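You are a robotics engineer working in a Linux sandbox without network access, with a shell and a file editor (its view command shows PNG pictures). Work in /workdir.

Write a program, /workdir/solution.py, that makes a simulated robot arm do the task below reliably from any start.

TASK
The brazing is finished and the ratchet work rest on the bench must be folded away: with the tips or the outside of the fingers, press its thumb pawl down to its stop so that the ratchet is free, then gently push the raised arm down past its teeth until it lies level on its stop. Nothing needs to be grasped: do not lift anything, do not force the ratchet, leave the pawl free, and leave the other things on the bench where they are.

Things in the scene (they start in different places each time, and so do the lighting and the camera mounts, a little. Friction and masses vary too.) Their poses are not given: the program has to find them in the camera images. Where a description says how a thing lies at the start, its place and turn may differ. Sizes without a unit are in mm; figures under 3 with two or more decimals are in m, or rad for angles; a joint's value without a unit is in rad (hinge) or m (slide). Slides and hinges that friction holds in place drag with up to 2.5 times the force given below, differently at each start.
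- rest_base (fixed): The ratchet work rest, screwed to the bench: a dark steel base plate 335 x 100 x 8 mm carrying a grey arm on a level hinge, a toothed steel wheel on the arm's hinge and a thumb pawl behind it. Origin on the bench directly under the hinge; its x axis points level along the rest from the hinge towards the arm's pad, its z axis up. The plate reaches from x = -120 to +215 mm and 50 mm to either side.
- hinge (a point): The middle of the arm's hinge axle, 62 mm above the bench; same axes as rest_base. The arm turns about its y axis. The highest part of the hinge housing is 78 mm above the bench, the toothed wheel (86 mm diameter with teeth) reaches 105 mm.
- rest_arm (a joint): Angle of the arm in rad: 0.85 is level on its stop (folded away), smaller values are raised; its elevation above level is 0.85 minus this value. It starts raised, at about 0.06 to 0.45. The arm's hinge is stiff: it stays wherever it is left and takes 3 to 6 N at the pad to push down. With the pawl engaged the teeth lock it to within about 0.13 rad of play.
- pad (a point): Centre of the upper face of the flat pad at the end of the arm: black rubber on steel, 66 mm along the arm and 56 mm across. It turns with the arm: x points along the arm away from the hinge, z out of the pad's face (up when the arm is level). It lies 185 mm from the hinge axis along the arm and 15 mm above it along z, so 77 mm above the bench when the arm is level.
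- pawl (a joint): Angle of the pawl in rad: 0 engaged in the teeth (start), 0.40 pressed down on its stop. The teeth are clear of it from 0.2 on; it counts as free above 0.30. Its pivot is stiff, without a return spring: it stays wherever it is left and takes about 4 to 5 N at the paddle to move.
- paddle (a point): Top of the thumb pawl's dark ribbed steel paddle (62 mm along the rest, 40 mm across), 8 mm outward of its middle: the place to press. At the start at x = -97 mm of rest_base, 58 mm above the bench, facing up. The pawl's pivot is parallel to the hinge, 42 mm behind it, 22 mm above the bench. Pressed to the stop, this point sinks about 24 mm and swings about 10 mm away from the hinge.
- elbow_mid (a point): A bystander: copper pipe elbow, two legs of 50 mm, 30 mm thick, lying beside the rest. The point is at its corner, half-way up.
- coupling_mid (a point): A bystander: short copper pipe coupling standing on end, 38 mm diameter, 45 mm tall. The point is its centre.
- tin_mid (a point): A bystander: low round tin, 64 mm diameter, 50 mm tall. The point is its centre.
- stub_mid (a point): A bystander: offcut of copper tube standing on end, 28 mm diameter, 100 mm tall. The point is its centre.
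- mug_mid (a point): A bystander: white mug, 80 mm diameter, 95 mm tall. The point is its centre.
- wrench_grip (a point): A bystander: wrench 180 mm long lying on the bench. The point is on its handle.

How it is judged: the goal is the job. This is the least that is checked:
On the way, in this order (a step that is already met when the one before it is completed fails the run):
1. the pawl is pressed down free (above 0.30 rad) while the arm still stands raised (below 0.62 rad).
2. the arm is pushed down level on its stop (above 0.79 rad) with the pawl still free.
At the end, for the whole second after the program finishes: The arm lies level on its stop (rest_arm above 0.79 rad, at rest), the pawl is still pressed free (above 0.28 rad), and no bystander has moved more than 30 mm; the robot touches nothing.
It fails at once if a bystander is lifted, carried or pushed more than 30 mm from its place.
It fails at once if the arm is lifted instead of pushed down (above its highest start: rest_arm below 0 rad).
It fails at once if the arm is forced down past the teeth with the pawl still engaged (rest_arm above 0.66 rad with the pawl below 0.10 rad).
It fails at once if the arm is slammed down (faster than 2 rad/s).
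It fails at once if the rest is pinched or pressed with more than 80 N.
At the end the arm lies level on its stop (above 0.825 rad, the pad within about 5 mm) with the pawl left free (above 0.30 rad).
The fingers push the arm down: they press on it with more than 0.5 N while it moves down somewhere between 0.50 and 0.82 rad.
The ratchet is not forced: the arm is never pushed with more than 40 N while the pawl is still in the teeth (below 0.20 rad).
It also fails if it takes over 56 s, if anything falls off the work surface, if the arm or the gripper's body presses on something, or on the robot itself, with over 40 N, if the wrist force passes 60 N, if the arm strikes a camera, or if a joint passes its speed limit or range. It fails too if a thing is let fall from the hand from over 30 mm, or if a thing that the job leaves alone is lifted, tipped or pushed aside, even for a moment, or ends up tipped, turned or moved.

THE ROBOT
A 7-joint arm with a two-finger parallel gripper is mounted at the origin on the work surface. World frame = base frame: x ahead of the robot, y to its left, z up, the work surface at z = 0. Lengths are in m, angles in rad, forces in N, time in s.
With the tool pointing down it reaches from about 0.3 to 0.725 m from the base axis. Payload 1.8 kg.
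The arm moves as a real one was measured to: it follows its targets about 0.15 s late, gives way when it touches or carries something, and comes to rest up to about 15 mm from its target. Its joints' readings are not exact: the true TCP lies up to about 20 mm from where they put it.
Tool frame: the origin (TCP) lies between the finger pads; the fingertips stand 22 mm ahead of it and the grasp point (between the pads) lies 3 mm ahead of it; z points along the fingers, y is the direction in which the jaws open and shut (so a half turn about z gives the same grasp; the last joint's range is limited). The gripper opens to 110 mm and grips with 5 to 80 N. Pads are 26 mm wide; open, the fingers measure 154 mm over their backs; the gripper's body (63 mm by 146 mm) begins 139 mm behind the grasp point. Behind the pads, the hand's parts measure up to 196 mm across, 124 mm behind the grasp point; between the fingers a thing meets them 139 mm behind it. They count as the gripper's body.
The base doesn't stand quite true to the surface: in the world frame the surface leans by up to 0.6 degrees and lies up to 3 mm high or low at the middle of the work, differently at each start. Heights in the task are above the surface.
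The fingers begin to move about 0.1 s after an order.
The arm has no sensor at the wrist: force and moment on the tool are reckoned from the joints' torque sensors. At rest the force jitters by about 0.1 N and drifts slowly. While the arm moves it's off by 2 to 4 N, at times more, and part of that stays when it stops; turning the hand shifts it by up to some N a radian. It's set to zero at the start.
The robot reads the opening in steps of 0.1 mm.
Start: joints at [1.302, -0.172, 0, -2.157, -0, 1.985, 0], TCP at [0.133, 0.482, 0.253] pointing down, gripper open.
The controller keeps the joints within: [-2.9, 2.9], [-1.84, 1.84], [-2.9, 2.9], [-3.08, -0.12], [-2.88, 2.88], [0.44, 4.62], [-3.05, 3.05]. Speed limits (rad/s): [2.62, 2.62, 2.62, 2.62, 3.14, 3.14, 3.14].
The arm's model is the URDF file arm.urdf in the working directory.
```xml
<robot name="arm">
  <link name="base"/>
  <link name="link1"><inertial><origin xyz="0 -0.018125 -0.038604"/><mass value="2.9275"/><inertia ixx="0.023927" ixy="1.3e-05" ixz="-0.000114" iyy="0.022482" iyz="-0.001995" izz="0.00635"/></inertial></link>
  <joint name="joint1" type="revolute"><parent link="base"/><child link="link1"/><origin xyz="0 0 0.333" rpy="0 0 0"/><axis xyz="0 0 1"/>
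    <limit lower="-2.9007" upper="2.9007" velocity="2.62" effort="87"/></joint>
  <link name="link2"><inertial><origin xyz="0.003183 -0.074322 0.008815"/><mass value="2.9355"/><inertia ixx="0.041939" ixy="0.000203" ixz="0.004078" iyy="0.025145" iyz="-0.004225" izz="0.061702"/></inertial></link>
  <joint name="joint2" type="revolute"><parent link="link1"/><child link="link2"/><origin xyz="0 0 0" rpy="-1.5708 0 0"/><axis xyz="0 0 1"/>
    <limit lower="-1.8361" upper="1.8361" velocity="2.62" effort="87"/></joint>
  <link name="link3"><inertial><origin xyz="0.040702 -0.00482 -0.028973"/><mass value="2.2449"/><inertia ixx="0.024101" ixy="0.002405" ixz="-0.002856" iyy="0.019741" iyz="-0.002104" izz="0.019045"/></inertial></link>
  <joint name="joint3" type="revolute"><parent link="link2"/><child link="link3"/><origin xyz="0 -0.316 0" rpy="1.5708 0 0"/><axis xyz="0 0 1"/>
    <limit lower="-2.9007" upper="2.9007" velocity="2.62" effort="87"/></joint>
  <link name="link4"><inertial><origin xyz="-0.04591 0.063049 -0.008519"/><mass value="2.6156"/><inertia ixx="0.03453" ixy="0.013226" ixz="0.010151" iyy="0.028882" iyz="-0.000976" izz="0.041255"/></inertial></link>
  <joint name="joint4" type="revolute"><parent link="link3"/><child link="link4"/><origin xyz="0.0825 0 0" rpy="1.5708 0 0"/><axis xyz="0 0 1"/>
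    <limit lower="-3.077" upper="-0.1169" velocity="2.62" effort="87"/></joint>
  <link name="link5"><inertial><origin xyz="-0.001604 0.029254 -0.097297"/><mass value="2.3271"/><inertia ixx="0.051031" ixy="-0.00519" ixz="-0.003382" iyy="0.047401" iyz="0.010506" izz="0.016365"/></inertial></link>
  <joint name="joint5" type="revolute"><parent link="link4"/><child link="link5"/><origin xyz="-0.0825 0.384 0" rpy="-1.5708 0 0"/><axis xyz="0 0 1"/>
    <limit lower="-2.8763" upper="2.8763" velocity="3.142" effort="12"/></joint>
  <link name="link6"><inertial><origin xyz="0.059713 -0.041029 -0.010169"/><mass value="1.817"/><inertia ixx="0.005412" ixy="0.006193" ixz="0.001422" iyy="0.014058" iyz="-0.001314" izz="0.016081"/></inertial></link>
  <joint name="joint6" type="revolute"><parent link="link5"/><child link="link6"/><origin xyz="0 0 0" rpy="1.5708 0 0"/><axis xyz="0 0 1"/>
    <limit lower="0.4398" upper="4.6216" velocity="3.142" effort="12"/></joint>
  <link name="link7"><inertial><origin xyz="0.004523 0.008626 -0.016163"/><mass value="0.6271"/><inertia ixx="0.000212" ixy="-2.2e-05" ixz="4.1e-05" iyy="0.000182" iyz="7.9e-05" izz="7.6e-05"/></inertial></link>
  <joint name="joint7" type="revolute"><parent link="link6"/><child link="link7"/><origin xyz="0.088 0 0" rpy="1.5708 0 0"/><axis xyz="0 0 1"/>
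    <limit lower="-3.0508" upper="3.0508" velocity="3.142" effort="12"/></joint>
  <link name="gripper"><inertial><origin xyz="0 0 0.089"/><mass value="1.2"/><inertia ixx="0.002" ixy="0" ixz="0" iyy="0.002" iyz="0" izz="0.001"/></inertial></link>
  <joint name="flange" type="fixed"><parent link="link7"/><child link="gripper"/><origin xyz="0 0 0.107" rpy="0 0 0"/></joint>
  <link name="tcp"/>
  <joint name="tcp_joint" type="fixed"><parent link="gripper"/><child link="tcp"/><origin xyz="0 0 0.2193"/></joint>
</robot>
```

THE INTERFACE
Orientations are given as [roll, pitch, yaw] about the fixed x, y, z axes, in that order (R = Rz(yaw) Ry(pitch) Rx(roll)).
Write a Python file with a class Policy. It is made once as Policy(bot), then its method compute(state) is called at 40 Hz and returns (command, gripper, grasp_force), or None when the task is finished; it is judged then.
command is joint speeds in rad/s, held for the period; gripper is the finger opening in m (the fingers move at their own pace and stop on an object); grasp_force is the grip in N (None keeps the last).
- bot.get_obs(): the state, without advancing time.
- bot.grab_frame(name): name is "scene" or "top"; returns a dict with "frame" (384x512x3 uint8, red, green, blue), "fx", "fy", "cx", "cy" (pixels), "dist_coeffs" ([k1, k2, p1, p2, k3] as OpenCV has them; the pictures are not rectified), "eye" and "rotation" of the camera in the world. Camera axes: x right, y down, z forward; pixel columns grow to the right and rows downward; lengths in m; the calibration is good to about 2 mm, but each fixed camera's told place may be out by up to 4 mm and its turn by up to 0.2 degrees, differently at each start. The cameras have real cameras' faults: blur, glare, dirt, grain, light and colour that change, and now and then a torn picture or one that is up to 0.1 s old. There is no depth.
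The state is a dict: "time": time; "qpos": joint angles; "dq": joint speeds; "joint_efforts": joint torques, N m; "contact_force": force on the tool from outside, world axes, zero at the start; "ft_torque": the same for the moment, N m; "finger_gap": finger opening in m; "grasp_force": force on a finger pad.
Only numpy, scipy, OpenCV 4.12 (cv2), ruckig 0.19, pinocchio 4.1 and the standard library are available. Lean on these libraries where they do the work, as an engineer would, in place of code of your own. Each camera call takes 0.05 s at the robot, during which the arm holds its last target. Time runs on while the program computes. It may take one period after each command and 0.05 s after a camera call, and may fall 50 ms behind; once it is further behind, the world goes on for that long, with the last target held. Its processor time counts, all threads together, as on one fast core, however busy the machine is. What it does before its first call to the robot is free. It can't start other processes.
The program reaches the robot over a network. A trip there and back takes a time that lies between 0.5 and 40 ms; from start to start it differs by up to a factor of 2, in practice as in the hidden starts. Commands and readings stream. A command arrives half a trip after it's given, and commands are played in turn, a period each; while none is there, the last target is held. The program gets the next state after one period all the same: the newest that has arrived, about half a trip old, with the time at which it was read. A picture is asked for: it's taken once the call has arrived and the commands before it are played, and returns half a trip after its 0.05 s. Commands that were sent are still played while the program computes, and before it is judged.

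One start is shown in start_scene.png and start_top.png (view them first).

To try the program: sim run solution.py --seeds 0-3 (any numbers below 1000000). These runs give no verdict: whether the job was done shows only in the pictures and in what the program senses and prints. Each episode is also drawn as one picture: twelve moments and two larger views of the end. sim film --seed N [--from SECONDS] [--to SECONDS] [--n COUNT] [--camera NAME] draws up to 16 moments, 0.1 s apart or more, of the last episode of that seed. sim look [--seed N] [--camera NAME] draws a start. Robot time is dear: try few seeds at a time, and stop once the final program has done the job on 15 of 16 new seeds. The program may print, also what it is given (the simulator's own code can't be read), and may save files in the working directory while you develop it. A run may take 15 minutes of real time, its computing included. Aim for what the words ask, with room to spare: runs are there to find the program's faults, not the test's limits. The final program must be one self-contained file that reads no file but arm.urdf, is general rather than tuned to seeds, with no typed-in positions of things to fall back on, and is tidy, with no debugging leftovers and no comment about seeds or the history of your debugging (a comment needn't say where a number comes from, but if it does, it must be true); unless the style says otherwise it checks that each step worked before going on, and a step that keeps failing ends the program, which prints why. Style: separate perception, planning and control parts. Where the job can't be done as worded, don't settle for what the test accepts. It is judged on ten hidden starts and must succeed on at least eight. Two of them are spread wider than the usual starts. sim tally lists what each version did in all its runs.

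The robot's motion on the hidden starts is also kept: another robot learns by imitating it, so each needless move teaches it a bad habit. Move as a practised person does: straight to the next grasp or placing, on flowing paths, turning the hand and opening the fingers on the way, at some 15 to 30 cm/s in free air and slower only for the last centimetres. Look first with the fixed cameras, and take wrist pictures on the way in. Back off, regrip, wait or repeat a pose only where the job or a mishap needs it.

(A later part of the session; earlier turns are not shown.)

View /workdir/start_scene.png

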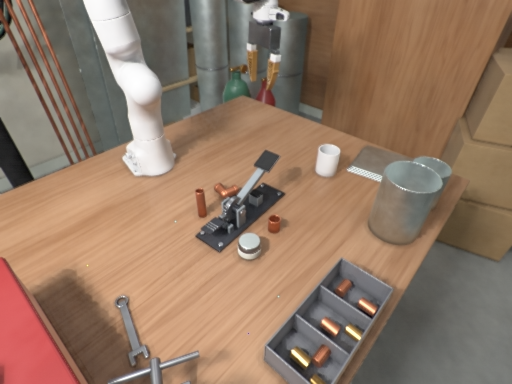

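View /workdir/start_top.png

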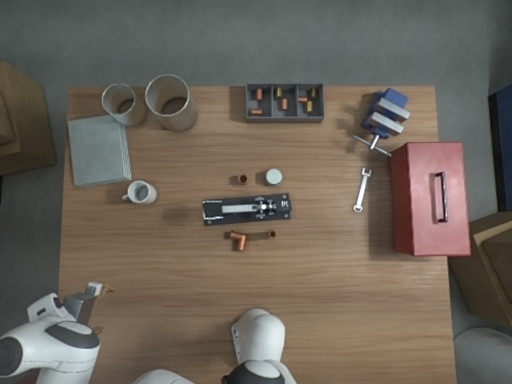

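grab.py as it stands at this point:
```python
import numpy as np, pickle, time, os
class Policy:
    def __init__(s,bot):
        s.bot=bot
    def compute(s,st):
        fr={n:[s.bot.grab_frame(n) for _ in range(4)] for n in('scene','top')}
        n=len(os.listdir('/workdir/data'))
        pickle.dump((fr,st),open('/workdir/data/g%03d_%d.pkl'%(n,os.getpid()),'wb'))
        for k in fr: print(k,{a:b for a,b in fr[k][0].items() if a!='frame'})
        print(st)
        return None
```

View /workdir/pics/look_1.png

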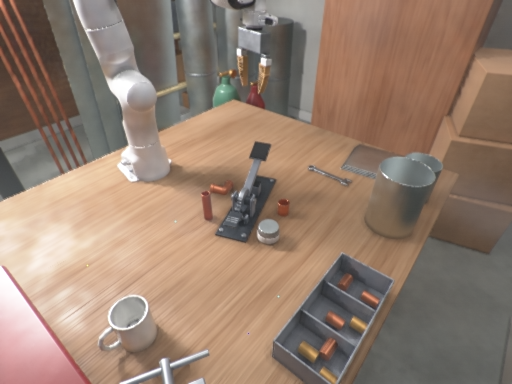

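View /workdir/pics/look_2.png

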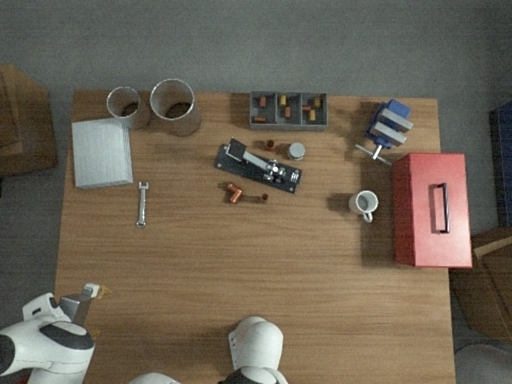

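```bash
cd /workdir; sed -i '/print/d; s/range(4)/range(3)/' grab.py; sed -i "s#'/workdir/data/g%03d_%d.pkl'%(n,os.getpid())#'/workdir/data/g%03d_%d.pkl'%(n,os.getpid())#" grab.py; for s in $(seq 2 15); do sim run grab.py --seeds $s >/dev/null; done; ls data; sim tally
```

```bash
cd /workdir; cat > common.py <<'E'
import numpy as np, pickle, glob, cv2
from scipy.spatial.transform import Rotation as Rot
F=sorted(glob.glob('/workdir/data/g*.pkl'))
def load(i): return pickle.load(open(F[i],'rb'))[0]
def proj(f,P):
    R=Rot.from_euler('xyz',f['rotation']).as_matrix()
    K=np.array([[f['fx'],0,f['cx']],[0,f['fy'],f['cy']],[0,0,1]])
    P=(np.asarray(P,float).reshape(-1,3)-f['eye'])@R
    return cv2.projectPoints(P,np.zeros(3),np.zeros(3),K,f['dist_coeffs'])[0].reshape(-1,2)
def avg(fs): return np.median([f['frame'] for f in fs],0).astype(np.uint8)
E
cat > z.py <<'E'
from common import *
for cam in('scene','top'):
  T=[]
  for i in range(len(F)):
    d=load(i); f=d[cam][0]; im=avg(d[cam])
    u,v=proj(f,[.55,0,0.03])[0].astype(int)
    T.append(cv2.resize(im[v-80:v+80,u-100:u+100],None,fx=2,fy=2,interpolation=cv2.INTER_CUBIC))
  cv2.imwrite('pics/all_%s.png'%cam,np.vstack([np.hstack(T[k*4:k*4+4]) for k in range(4)])[...,::-1])
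E
python3 z.py
```

```text
g000_1015.pkl
g001_1014.pkl
g002_1900.pkl
g003_2208.pkl
g004_2516.pkl
g005_2824.pkl
g006_3132.pkl
g007_3440.pkl
g008_3798.pkl
g009_4106.pkl
g010_4414.pkl
g011_4722.pkl
g012_5030.pkl
g013_5338.pkl
g014_5646.pkl
g015_5954.pkl
version 1, grab.py: 2 runs, on seeds 0-1; peak wrist force 0 N, highest fall 0 mm, largest shift of a thing to be left alone 0 mm
version 2, grab.py: 14 runs, on seeds 2-15; peak wrist force 0 N, highest fall 0 mm, largest shift of a thing to be left alone 0 mm
The program as it stands hasn't run.
```

View /workdir/pics/all_scene.png

View /workdir/pics/all_top.png

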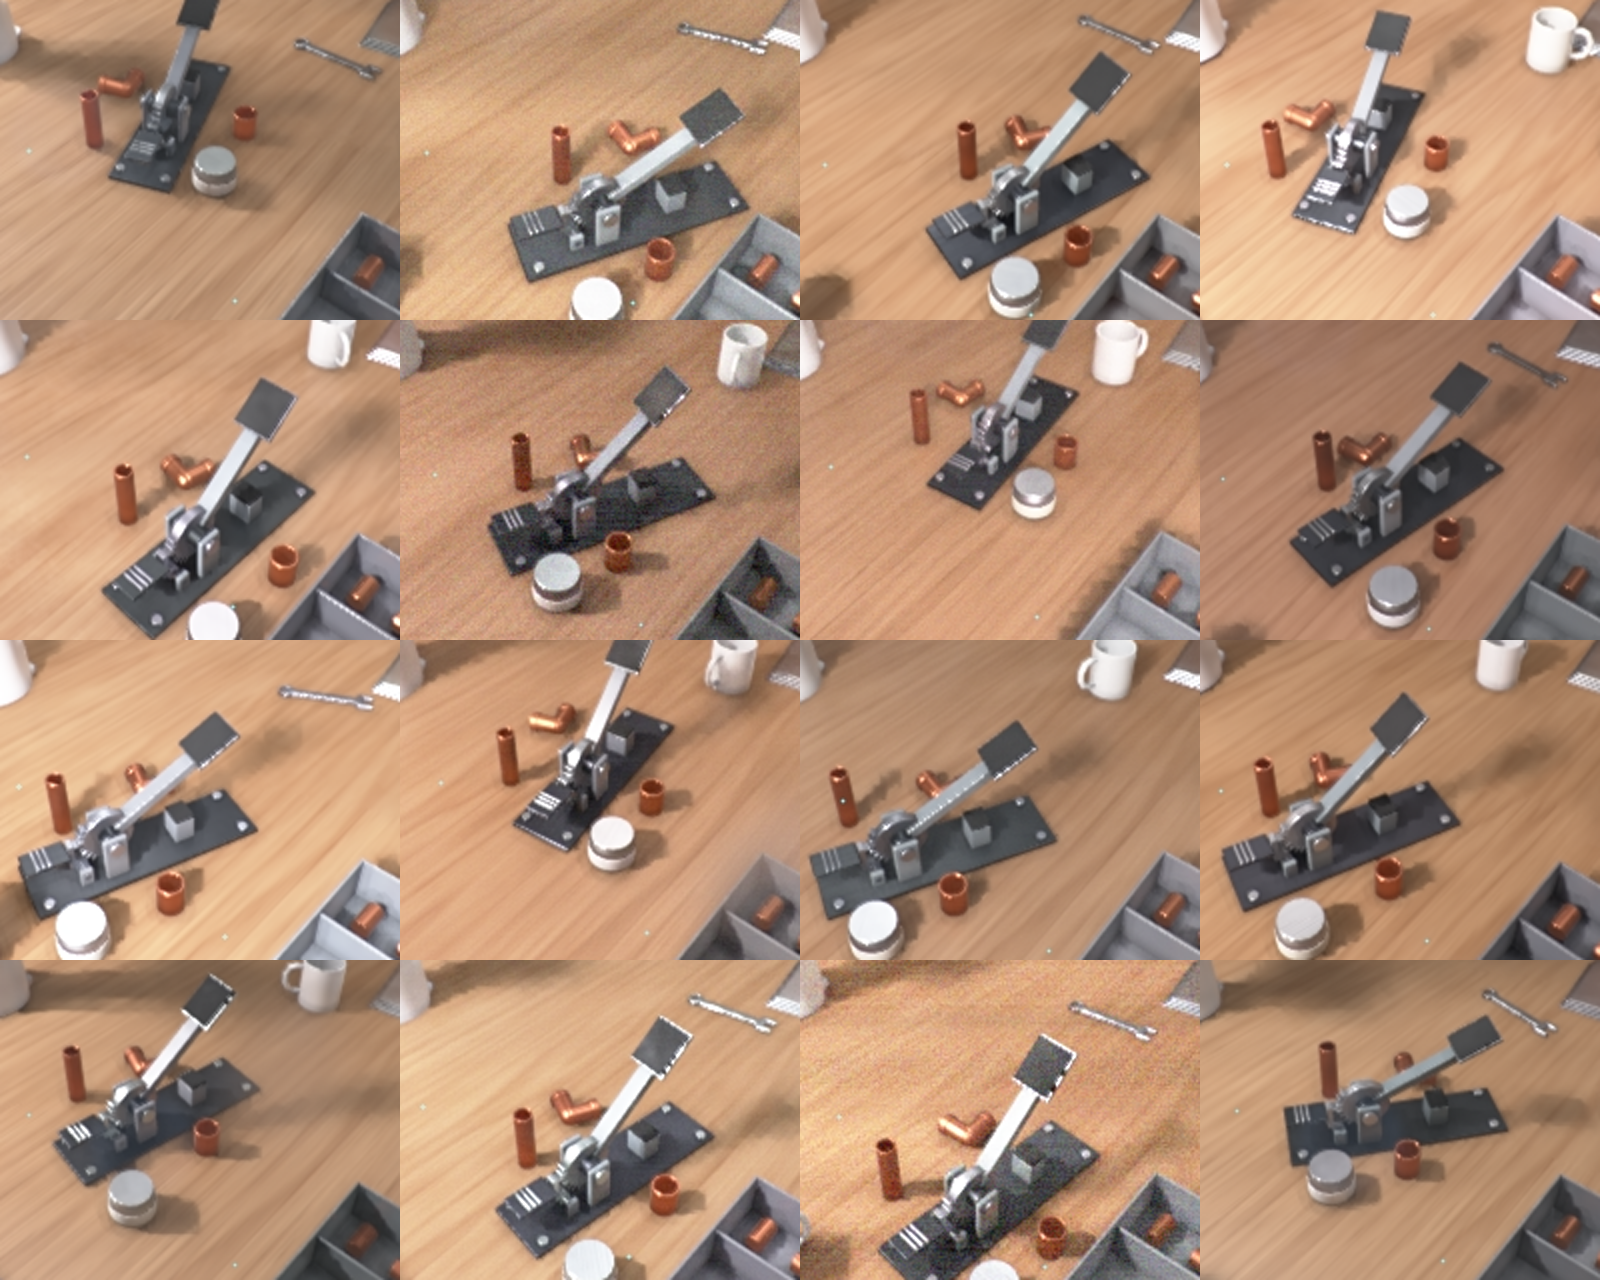

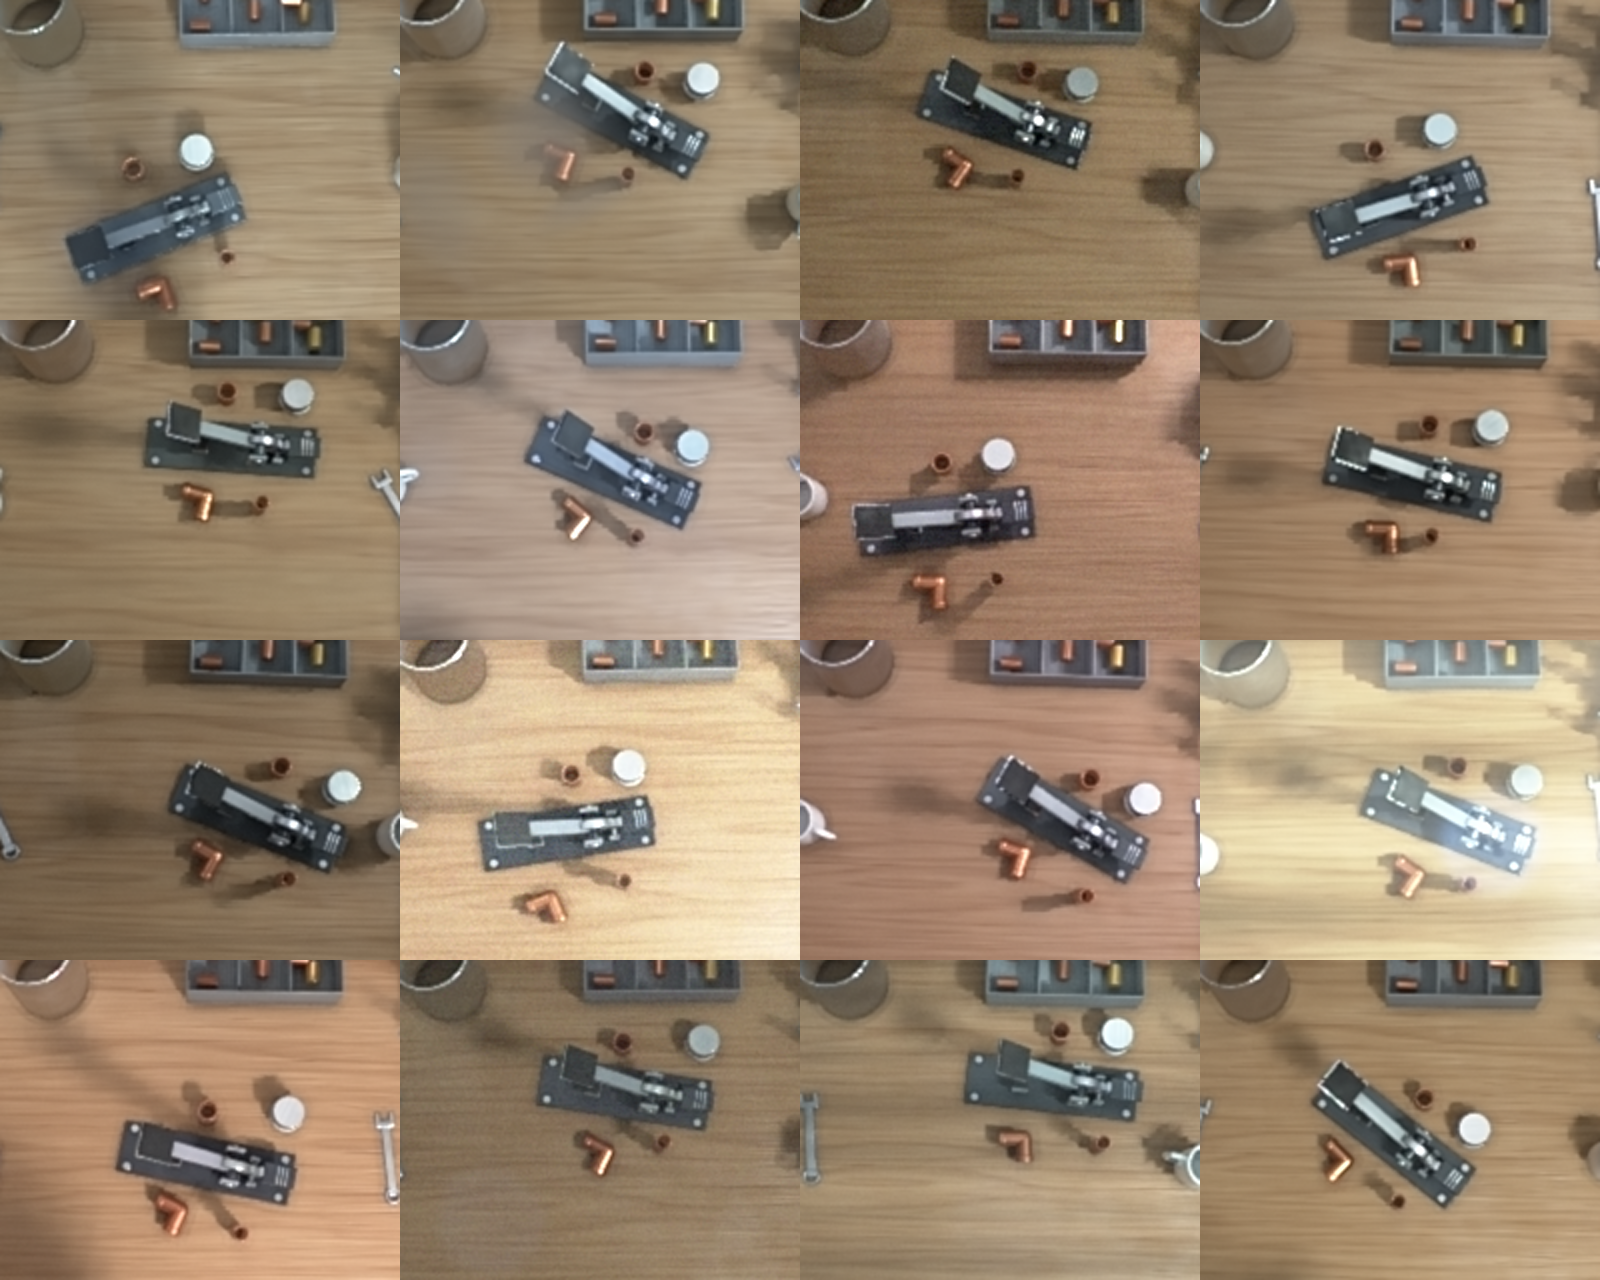

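```bash
cd /workdir; cat > z2.py <<'E'
from common import *
def crop(i,cam,u,v,w,h,s): 
    im=avg(load(i)[cam]); return cv2.resize(im[v:v+h,u:u+w],None,fx=s,fy=s,interpolation=cv2.INTER_CUBIC)
T=[]
for i,cam,P in((11,'scene',[.55,-.05,.06]),(15,'scene',[.55,0,.06]),(4,'top',[.62,-.05,.03]),(12,'top',[.5,0,.03])):
    u,v=proj(load(i)[cam][0],P)[0].astype(int); T.append(crop(i,cam,u-75,v-60,150,120,5))
H=np.hstack([crop(4,'scene',190,0,150,120,5),crop(4,'top',10,250,150,120,5)])
cv2.imwrite('pics/z.png',np.vstack([np.hstack(T[:2]),np.hstack(T[2:]),H])[...,::-1])
E
python3 z2.py
```

View /workdir/pics/z.png

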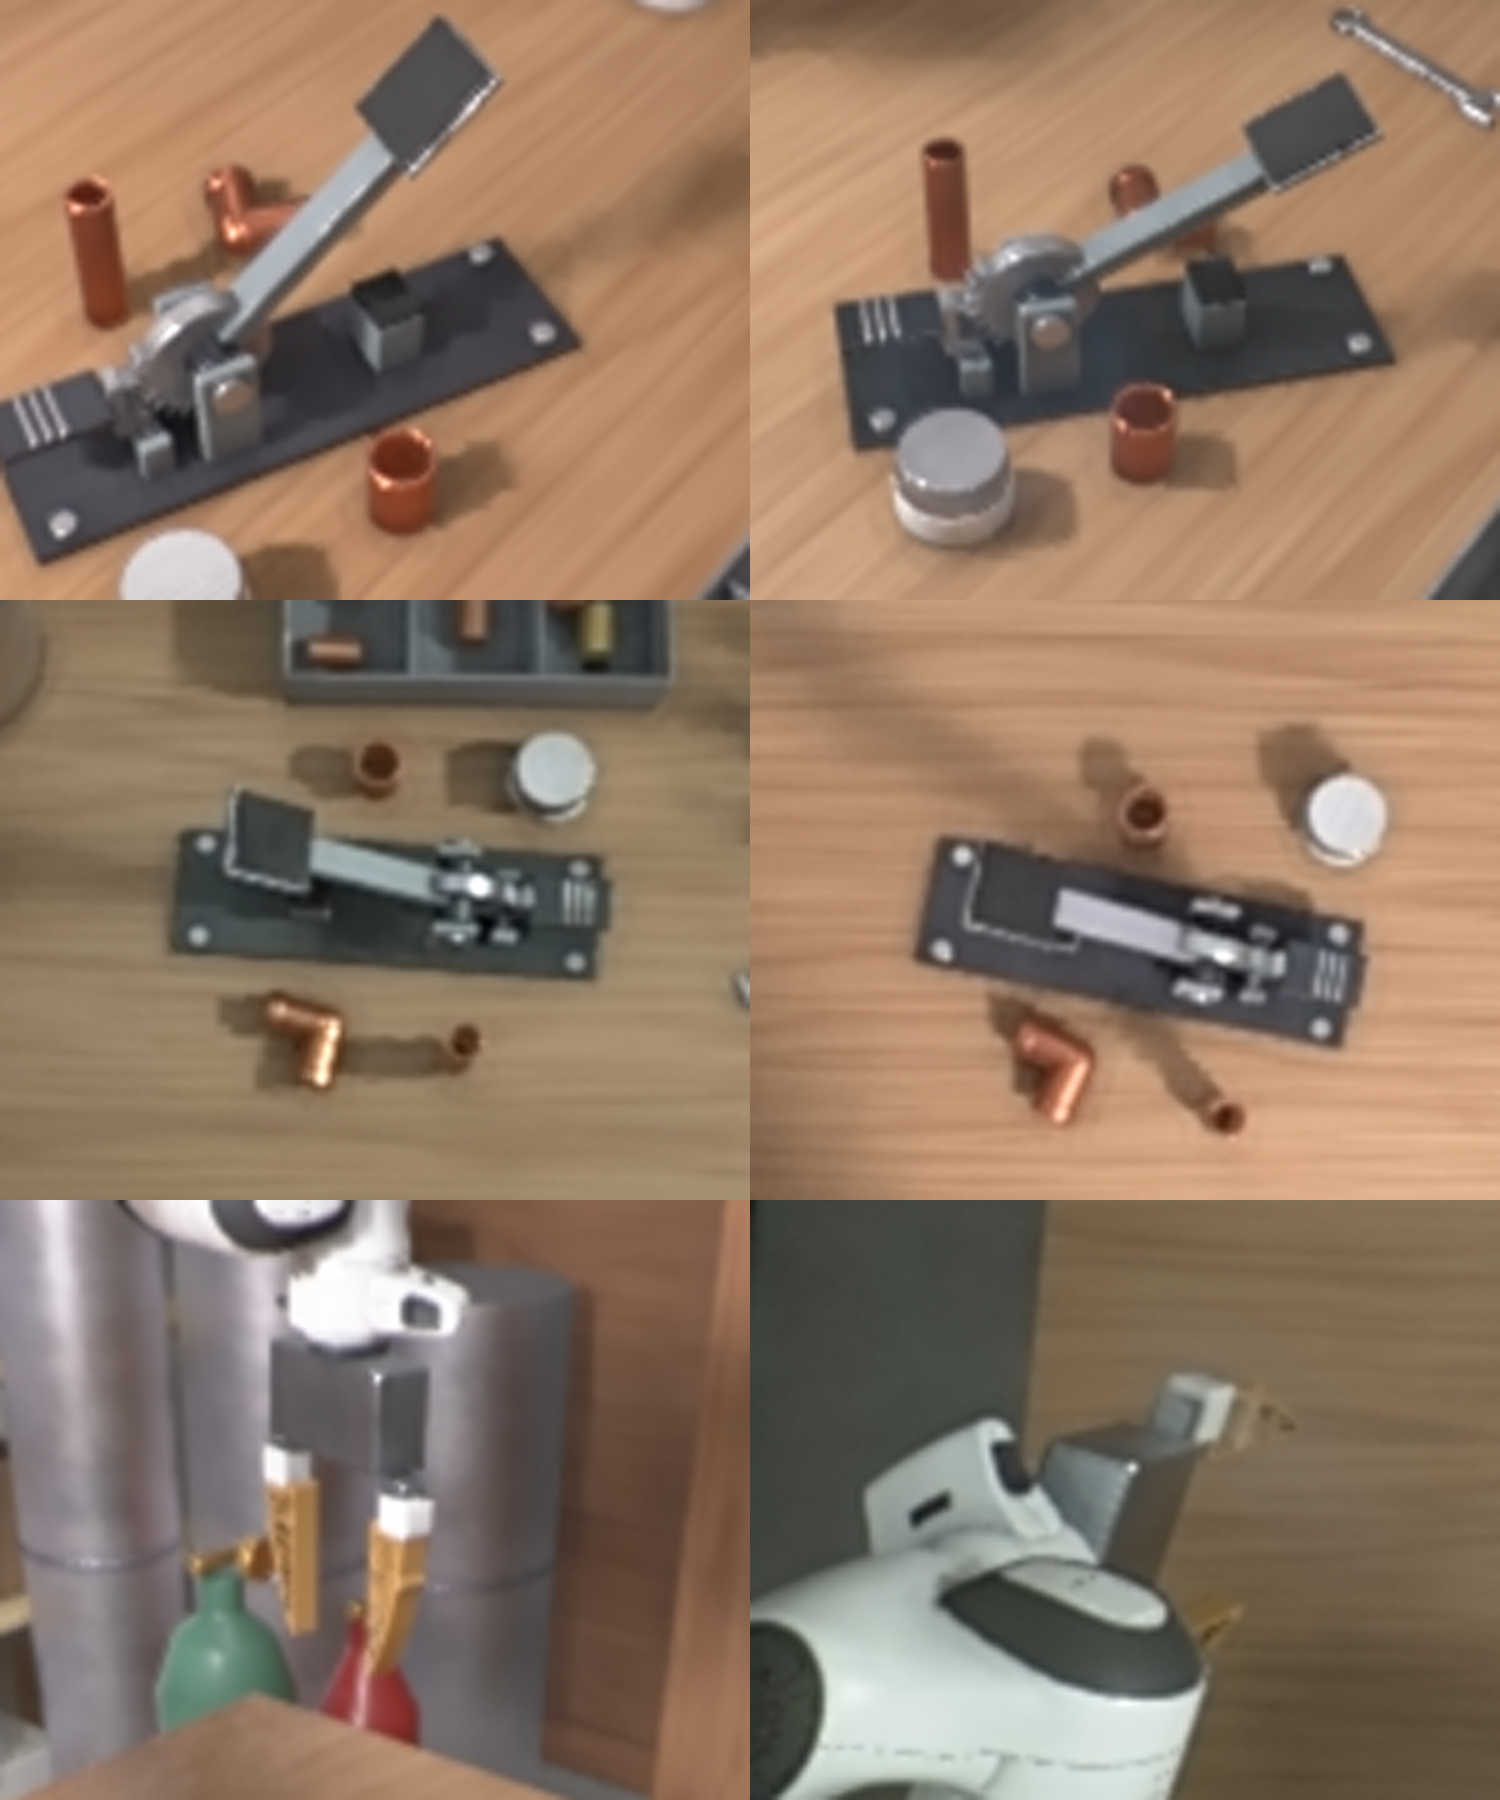

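```bash
cd /workdir; cat > perc.py <<'E'
import itertools
from dataclasses import dataclass, replace

import cv2
import numpy as np
from scipy.optimize import minimize
from scipy.spatial.transform import Rotation

cv2.setNumThreads(1)

# ----------------------------------------------------------------------------
# The work rest (lengths in m, in the rest's own axes)
# ----------------------------------------------------------------------------
PLATE_X, PLATE_HALF_WIDTH, PLATE_TOP = (-0.120, 0.215), 0.050, 0.008
HINGE = np.array([0.0, 0.0, 0.062])
PAD = np.array([0.185, 0.0, 0.015])          # from the hinge, in the arm's axes
PAWL_PIVOT = np.array([-0.042, 0.0, 0.022])
PADDLE = np.array([-0.097, 0.0, 0.058])
PAWL_STROKE = 0.40


def rot_y(angle):
    c, s = np.cos(angle), np.sin(angle)
    return np.array([[c, 0.0, s], [0.0, 1.0, 0.0], [-s, 0.0, c]])


def rot_z(angle):
    c, s = np.cos(angle), np.sin(angle)
    return np.array([[c, -s, 0.0], [s, c, 0.0], [0.0, 0.0, 1.0]])


@dataclass(frozen=True)
class Rest:
    """Where the rest stands and how its arm and pawl are turned."""
    x: float
    y: float
    yaw: float
    elevation: float
    pawl: float = 0.0

    def on_base(self, points):
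        return np.asarray(points) @ rot_z(self.yaw).T + [self.x, self.y, 0.0]

    def on_arm(self, points):
        """World place of points given from the hinge in the arm's axes."""
        return self.on_base(np.asarray(points) @ rot_y(-self.elevation).T + HINGE)

    def on_pawl(self, points):
        """World place of points given in the rest's axes with the pawl engaged."""
        return self.on_base((np.asarray(points) - PAWL_PIVOT) @ rot_y(-self.pawl).T + PAWL_PIVOT)


# ----------------------------------------------------------------------------
# Perception
# ----------------------------------------------------------------------------
def box(xs, ys, zs):
    return np.array(list(itertools.product(xs, ys, zs)))


def wheel(radius, half_width):
    turns = np.linspace(0.0, 2 * np.pi, 12, endpoint=False)
    return np.array([HINGE + [radius * np.cos(a), y, radius * np.sin(a)]
                     for a in turns for y in (-half_width, half_width)])


DARK, LIGHT, MIXED = 1, 2, 3
# Convex parts in drawing order: (what carries it, corners, shade).
PARTS = [
    (Rest.on_base, box(PLATE_X, (-PLATE_HALF_WIDTH, PLATE_HALF_WIDTH), (0.0, PLATE_TOP)), DARK),
    (Rest.on_base, box((0.107, 0.133), (-0.015, 0.015), (PLATE_TOP, 0.053)), MIXED),
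    (Rest.on_arm, box((0.030, 0.155), (-0.012, 0.012), (-0.008, 0.008)), LIGHT),
    (Rest.on_arm, box((0.152, 0.218), (-0.028, 0.028), (0.008, 0.015)), DARK),
    (Rest.on_base, box((-0.018, 0.018), (-0.030, 0.030), (PLATE_TOP, 0.078)), MIXED),
    (Rest.on_base, box((-0.055, -0.030), (-0.028, 0.028), (PLATE_TOP, 0.035)), MIXED),
    (Rest.on_base, wheel(0.041, 0.009), MIXED),
    (Rest.on_pawl, box((-0.120, -0.058), (-0.020, 0.020), (0.051, 0.058)), MIXED),
]


class View:
    """The median of a few pictures from one camera, with its calibration."""

    def __init__(self, shots):
        shot = shots[0]
        frames = np.sort([s["frame"] for s in shots], axis=0)
        self.image = frames[len(shots) // 2].astype(np.float32)
        self.eye = np.asarray(shot["eye"], float)
        self.rotation = Rotation.from_euler("xyz", shot["rotation"]).as_matrix()
        self.focal = np.array([shot["fx"], shot["fy"]])
        self.centre = np.array([shot["cx"], shot["cy"]])
        self.distortion = np.asarray(shot["dist_coeffs"], float)

    def project(self, points):
        """Pixels of world points (OpenCV's lens model, without its costly Jacobian)."""
        p = (np.asarray(points) - self.eye) @ self.rotation
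        x, y = p[..., 0] / p[..., 2], p[..., 1] / p[..., 2]
        k1, k2, p1, p2, k3 = self.distortion
        r2 = x * x + y * y
        radial = 1 + r2 * (k1 + r2 * (k2 + r2 * k3))
        bent = np.stack([x * radial + 2 * p1 * x * y + p2 * (r2 + 2 * x * x),
                         y * radial + 2 * p2 * x * y + p1 * (r2 + 2 * y * y)], axis=-1)
        return bent * self.focal + self.centre


def steel_and_brightness(image):
    """Per pixel: how colourless (1) and how bright (1) it is against the wood around it."""
    smooth = cv2.GaussianBlur(image, (0, 0), 0.7)
    red, blue = smooth[..., 0], smooth[..., 2]
    warmth = (red - blue) / (red + blue + 10.0)
    value = smooth.mean(axis=2)

    def surroundings(channel, scale):
        small = np.clip(channel[::4, ::4] * scale, 0, 255).astype(np.uint8)
        wide = cv2.medianBlur(small, 25).astype(np.float32) / scale
        return cv2.resize(wide, channel.shape[::-1])

    steel = np.clip(1.0 - warmth / np.maximum(surroundings(warmth, 400.0), 0.08), 0.0, 1.0)
    return steel, value / np.maximum(surroundings(value, 1.0), 10.0)


class RestMatcher:
    """Scores a guess at the rest by drawing its model over one view."""
    ZOOM = 3
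    SUBPIXEL_BITS = 4

    def __init__(self, view):
        self.view = view
        self.steel, brightness = steel_and_brightness(view.image)
        light = np.clip((brightness - 0.6) / 0.4, 0.0, 1.0)
        gain = self.steel - 0.45
        self.gains = {DARK: gain - 0.5 * light * self.steel,
                      LIGHT: gain + (light - 0.6) * self.steel,
                      MIXED: gain}

    def focus(self, rest):
        """Restricts the scoring to the part of the picture around this guess."""
        around = rest.on_base(box((-0.16, 0.26), (-0.09, 0.09), (0.0, 0.25)))
        pixels = self.view.project(around)
        size = np.array(self.steel.shape[::-1])
        self.corner = np.clip(pixels.min(axis=0), 0, size - 2).astype(int)
        far = np.clip(pixels.max(axis=0), self.corner + 2, size).astype(int)
        window = np.s_[self.corner[1]:far[1], self.corner[0]:far[0]]
        self.zoomed = {shade: cv2.resize(gain[window], None, fx=self.ZOOM, fy=self.ZOOM)
                       for shade, gain in self.gains.items()}

    def draw(self, rest):
        shades = np.zeros(self.zoomed[DARK].shape, np.uint8)
        parts = [carrier(rest, corners) for carrier, corners, _ in PARTS]
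        pixels = (self.view.project(np.vstack(parts)) - self.corner + 0.5) * self.ZOOM - 0.5
        pixels = np.round(pixels * 2 ** self.SUBPIXEL_BITS).astype(np.int32)
        ends = np.cumsum([len(part) for part in parts])[:-1]
        for outline, (_, _, shade) in zip(np.split(pixels, ends), PARTS):
            cv2.fillConvexPoly(shades, cv2.convexHull(outline), shade, shift=self.SUBPIXEL_BITS)
        return shades

    def match(self, rest):
        """Summed gain and area of the drawn model, in pixels."""
        shades = self.draw(rest)
        x, y, w, h = cv2.boundingRect(shades)
        window = np.s_[y:y + h, x:x + w]
        shades = shades[window]
        total = sum(float(gain[window][shades == shade].sum()) for shade, gain in self.zoomed.items())
        return total / self.ZOOM ** 2, max(np.count_nonzero(shades), 1) / self.ZOOM ** 2

    def score(self, rest):
        return self.match(rest)[0]

    def quality(self, rest):
        total, area = self.match(rest)
        return total / area

    def refine(self, rest):
        """The best place and yaw near this guess."""
        def moved(step):
            return replace(rest, x=rest.x + 0.005 * step[0], y=rest.y + 0.005 * step[1],
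                           yaw=rest.yaw + 0.04 * step[2])

        simplex = np.vstack([np.zeros(3), np.eye(3)])
        best = minimize(lambda step: -self.score(moved(step)), np.zeros(3), method="Nelder-Mead",
                        options=dict(initial_simplex=simplex, xatol=0.06, fatol=np.inf, maxfev=90))
        return moved(best.x)


def plate_candidates(matcher, count=3):
    """Middles and directions of plate-sized steel rectangles within the robot's reach."""
    cell = 0.006
    xs, ys = np.arange(0.05, 1.0, cell), np.arange(-0.65, 0.65, cell)
    grid = np.stack(np.broadcast_arrays(xs[:, None], ys[None, :], PLATE_TOP), axis=-1)
    pixels = matcher.view.project(grid).astype(np.float32)
    plan = cv2.remap(matcher.steel, pixels, None, cv2.INTER_LINEAR)
    u, v = np.meshgrid(*[np.arange(-35, 36) * cell] * 2, indexing="ij")
    yaws = np.arange(0.0, np.pi, np.radians(5))
    scores = []
    for yaw in yaws:
        along = np.abs(u * np.cos(yaw) + v * np.sin(yaw)) - np.ptp(PLATE_X) / 2
        across = np.abs(v * np.cos(yaw) - u * np.sin(yaw)) - PLATE_HALF_WIDTH
        outside = np.maximum(along, across)
        plate, rim = outside < 0, (outside > 0) & (outside < 0.025)
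        scores.append(cv2.filter2D(plan, -1, np.float32(plate / plate.sum() - rim / rim.sum())))
    score, turn = np.max(scores, axis=0), np.argmax(scores, axis=0)
    reach = np.hypot(grid[..., 0], grid[..., 1])
    score[(reach < 0.25) | (reach > 0.78)] = -1.0
    found = []
    for _ in range(count):
        peak = np.unravel_index(np.argmax(score), score.shape)
        found.append((grid[peak][:2], yaws[turn[peak]]))
        score[np.linalg.norm(grid - grid[peak], axis=-1) < 0.08] = -1.0
    return found


def best_elevation(matchers, fits, elevations):
    scores = [sum(m.score(replace(fit, elevation=e)) for m, fit in zip(matchers, fits))
              for e in elevations]
    return float(elevations[np.argmax(scores)])


def locate_rest(top, scene):
    matchers = [RestMatcher(top), RestMatcher(scene)]
    guesses = []
    for middle, direction in plate_candidates(matchers[0]):
        for yaw in (direction, direction - np.pi):
            x, y = middle - np.mean(PLATE_X) * np.array([np.cos(yaw), np.sin(yaw)])
            guess = Rest(x, y, yaw, 0.6)
            for matcher in matchers:
                matcher.focus(guess)
            guess = replace(guess, elevation=best_elevation(matchers, [guess] * 2, np.arange(0.3, 0.9, 0.1)))
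            guesses.append((min(m.quality(guess) for m in matchers), guess))
    guess = max(guesses, key=lambda g: g[0])[1]
    fits = [guess] * 2
    for matcher in matchers:
        matcher.focus(guess)
    for span in (0.25, 0.06):
        fits = [m.refine(fit) for m, fit in zip(matchers, fits)]
        elevation = best_elevation(matchers, fits, fits[0].elevation + np.linspace(-span, span, 15))
        fits = [replace(fit, elevation=elevation) for fit in fits]
    return fits, matchers, guesses
E
cat > tp.py <<'E'
from common import *
from perc import *
import time
TT=[[],[]]
for i in range(len(F)):
    d=load(i); t=time.process_time()
    V=[View(d['top']),View(d['scene'])]
    fits,ms,g=locate_rest(*V); t=time.process_time()-t
    a,b=fits
    print(i,'%.3f %.3f yaw %.1f el %.3f | diff %.1f %.1f %.1f | q %.2f %.2f t %.2f'%(a.x,a.y,np.degrees(a.yaw),a.elevation,1e3*(b.x-a.x),1e3*(b.y-a.y),np.degrees(b.yaw-a.yaw),ms[0].quality(a),ms[1].quality(b),t),np.round([x[0] for x in g],2))
    for k in range(2):
        s=4 if k==0 else 3
        c=V[k].project(fits[k].on_base([.045,0,.07])).astype(int)-[200//s,160//s]
        im=cv2.resize(V[k].image[c[1]:c[1]+120,c[0]:c[0]+140].astype(np.uint8),None,fx=s,fy=s,interpolation=cv2.INTER_CUBIC)[:320,:400].copy()
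        for car,cor,sh in PARTS:
            p=(V[k].project(car(fits[k],cor))-c+.5)*s-.5
            cv2.polylines(im,[cv2.convexHull(np.round(p*16).astype(np.int32))],True,(0,255,0),1,cv2.LINE_AA,4)
        TT[k].append(im)
for k in range(2): cv2.imwrite('pics/fit%d.png'%k,np.vstack([np.hstack(TT[k][j*4:j*4+4]) for j in range(4)])[...,::-1])
E
python3 tp.py
```

```text
0 0.445 0.044 yaw 110.6 el 0.364 | diff 0.8 -4.2 0.9 | q 0.49 0.48 t 0.26 [0.47 0.35 0.22 0.21 0.18 0.18]
1 0.623 -0.080 yaw 62.1 el 0.539 | diff -12.7 1.0 -1.5 | q 0.42 0.46 t 0.27 [0.39 0.24 0.12 0.12 0.06 0.02]
2 0.625 -0.049 yaw 72.5 el 0.747 | diff -8.6 -0.5 -0.6 | q 0.44 0.46 t 0.25 [0.42 0.24 0.11 0.12 0.05 0.09]
3 0.483 -0.041 yaw 110.3 el 0.464 | diff -0.4 0.3 1.3 | q 0.49 0.45 t 0.24 [0.43 0.27 0.13 0.13 0.17 0.16]
4 0.624 -0.104 yaw 86.2 el 0.656 | diff -6.8 5.4 0.7 | q 0.44 0.49 t 0.27 [0.42 0.27 0.18 0.13 0.11 0.09]
5 0.555 -0.065 yaw 65.7 el 0.747 | diff -0.9 -1.2 0.5 | q 0.52 0.39 t 0.25 [0.38 0.24 0.11 0.11 0.08 0.1 ]
6 0.484 0.061 yaw 97.4 el 0.456 | diff -4.2 6.1 0.3 | q 0.44 0.46 t 0.21 [0.43 0.28 0.1  0.13 0.16 0.15]
7 0.557 -0.064 yaw 78.6 el 0.539 | diff -4.4 0.3 -1.6 | q 0.44 0.46 t 0.25 [0.42 0.28 0.12 0.14 0.18 0.12]
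8 0.510 -0.155 yaw 70.5 el 0.500 | diff 2.5 0.5 0.1 | q 0.48 0.46 t 0.25 [0.44 0.27 0.17 0.08 0.15 0.13]
9 0.501 0.024 yaw 97.0 el 0.720 | diff -10.0 1.4 1.1 | q 0.47 0.42 t 0.22 [0.37 0.24 0.08 0.07 0.1  0.11]
10 0.502 -0.164 yaw 62.3 el 0.500 | diff -2.5 5.0 0.1 | q 0.47 0.47 t 0.25 [0.43 0.26 0.19 0.1  0.1  0.09]
11 0.500 -0.136 yaw 68.5 el 0.700 | diff -0.4 -0.6 -0.1 | q 0.37 0.42 t 0.24 [0.36 0.25 0.09 0.07 0.14 0.11]
12 0.462 -0.053 yaw 78.7 el 0.700 | diff 3.1 -6.5 0.5 | q 0.43 0.44 t 0.23 [0.43 0.28 0.13 0.09 0.15 0.15]
13 0.603 -0.094 yaw 80.2 el 0.700 | diff -6.9 0.2 0.5 | q 0.44 0.47 t 0.24 [0.44 0.28 0.14 0.1  0.12 0.12]
14 0.622 -0.145 yaw 85.2 el 0.729 | diff -4.3 1.8 0.4 | q 0.45 0.42 t 0.25 [0.4  0.25 0.09 0.08 0.11 0.08]
15 0.498 -0.023 yaw 52.0 el 0.464 | diff 2.1 -3.6 1.4 | q 0.45 0.42 t 0.25 [0.39 0.25 0.12 0.05 0.15 0.12]
```

View /workdir/pics/fit0.png

View /workdir/pics/fit1.png

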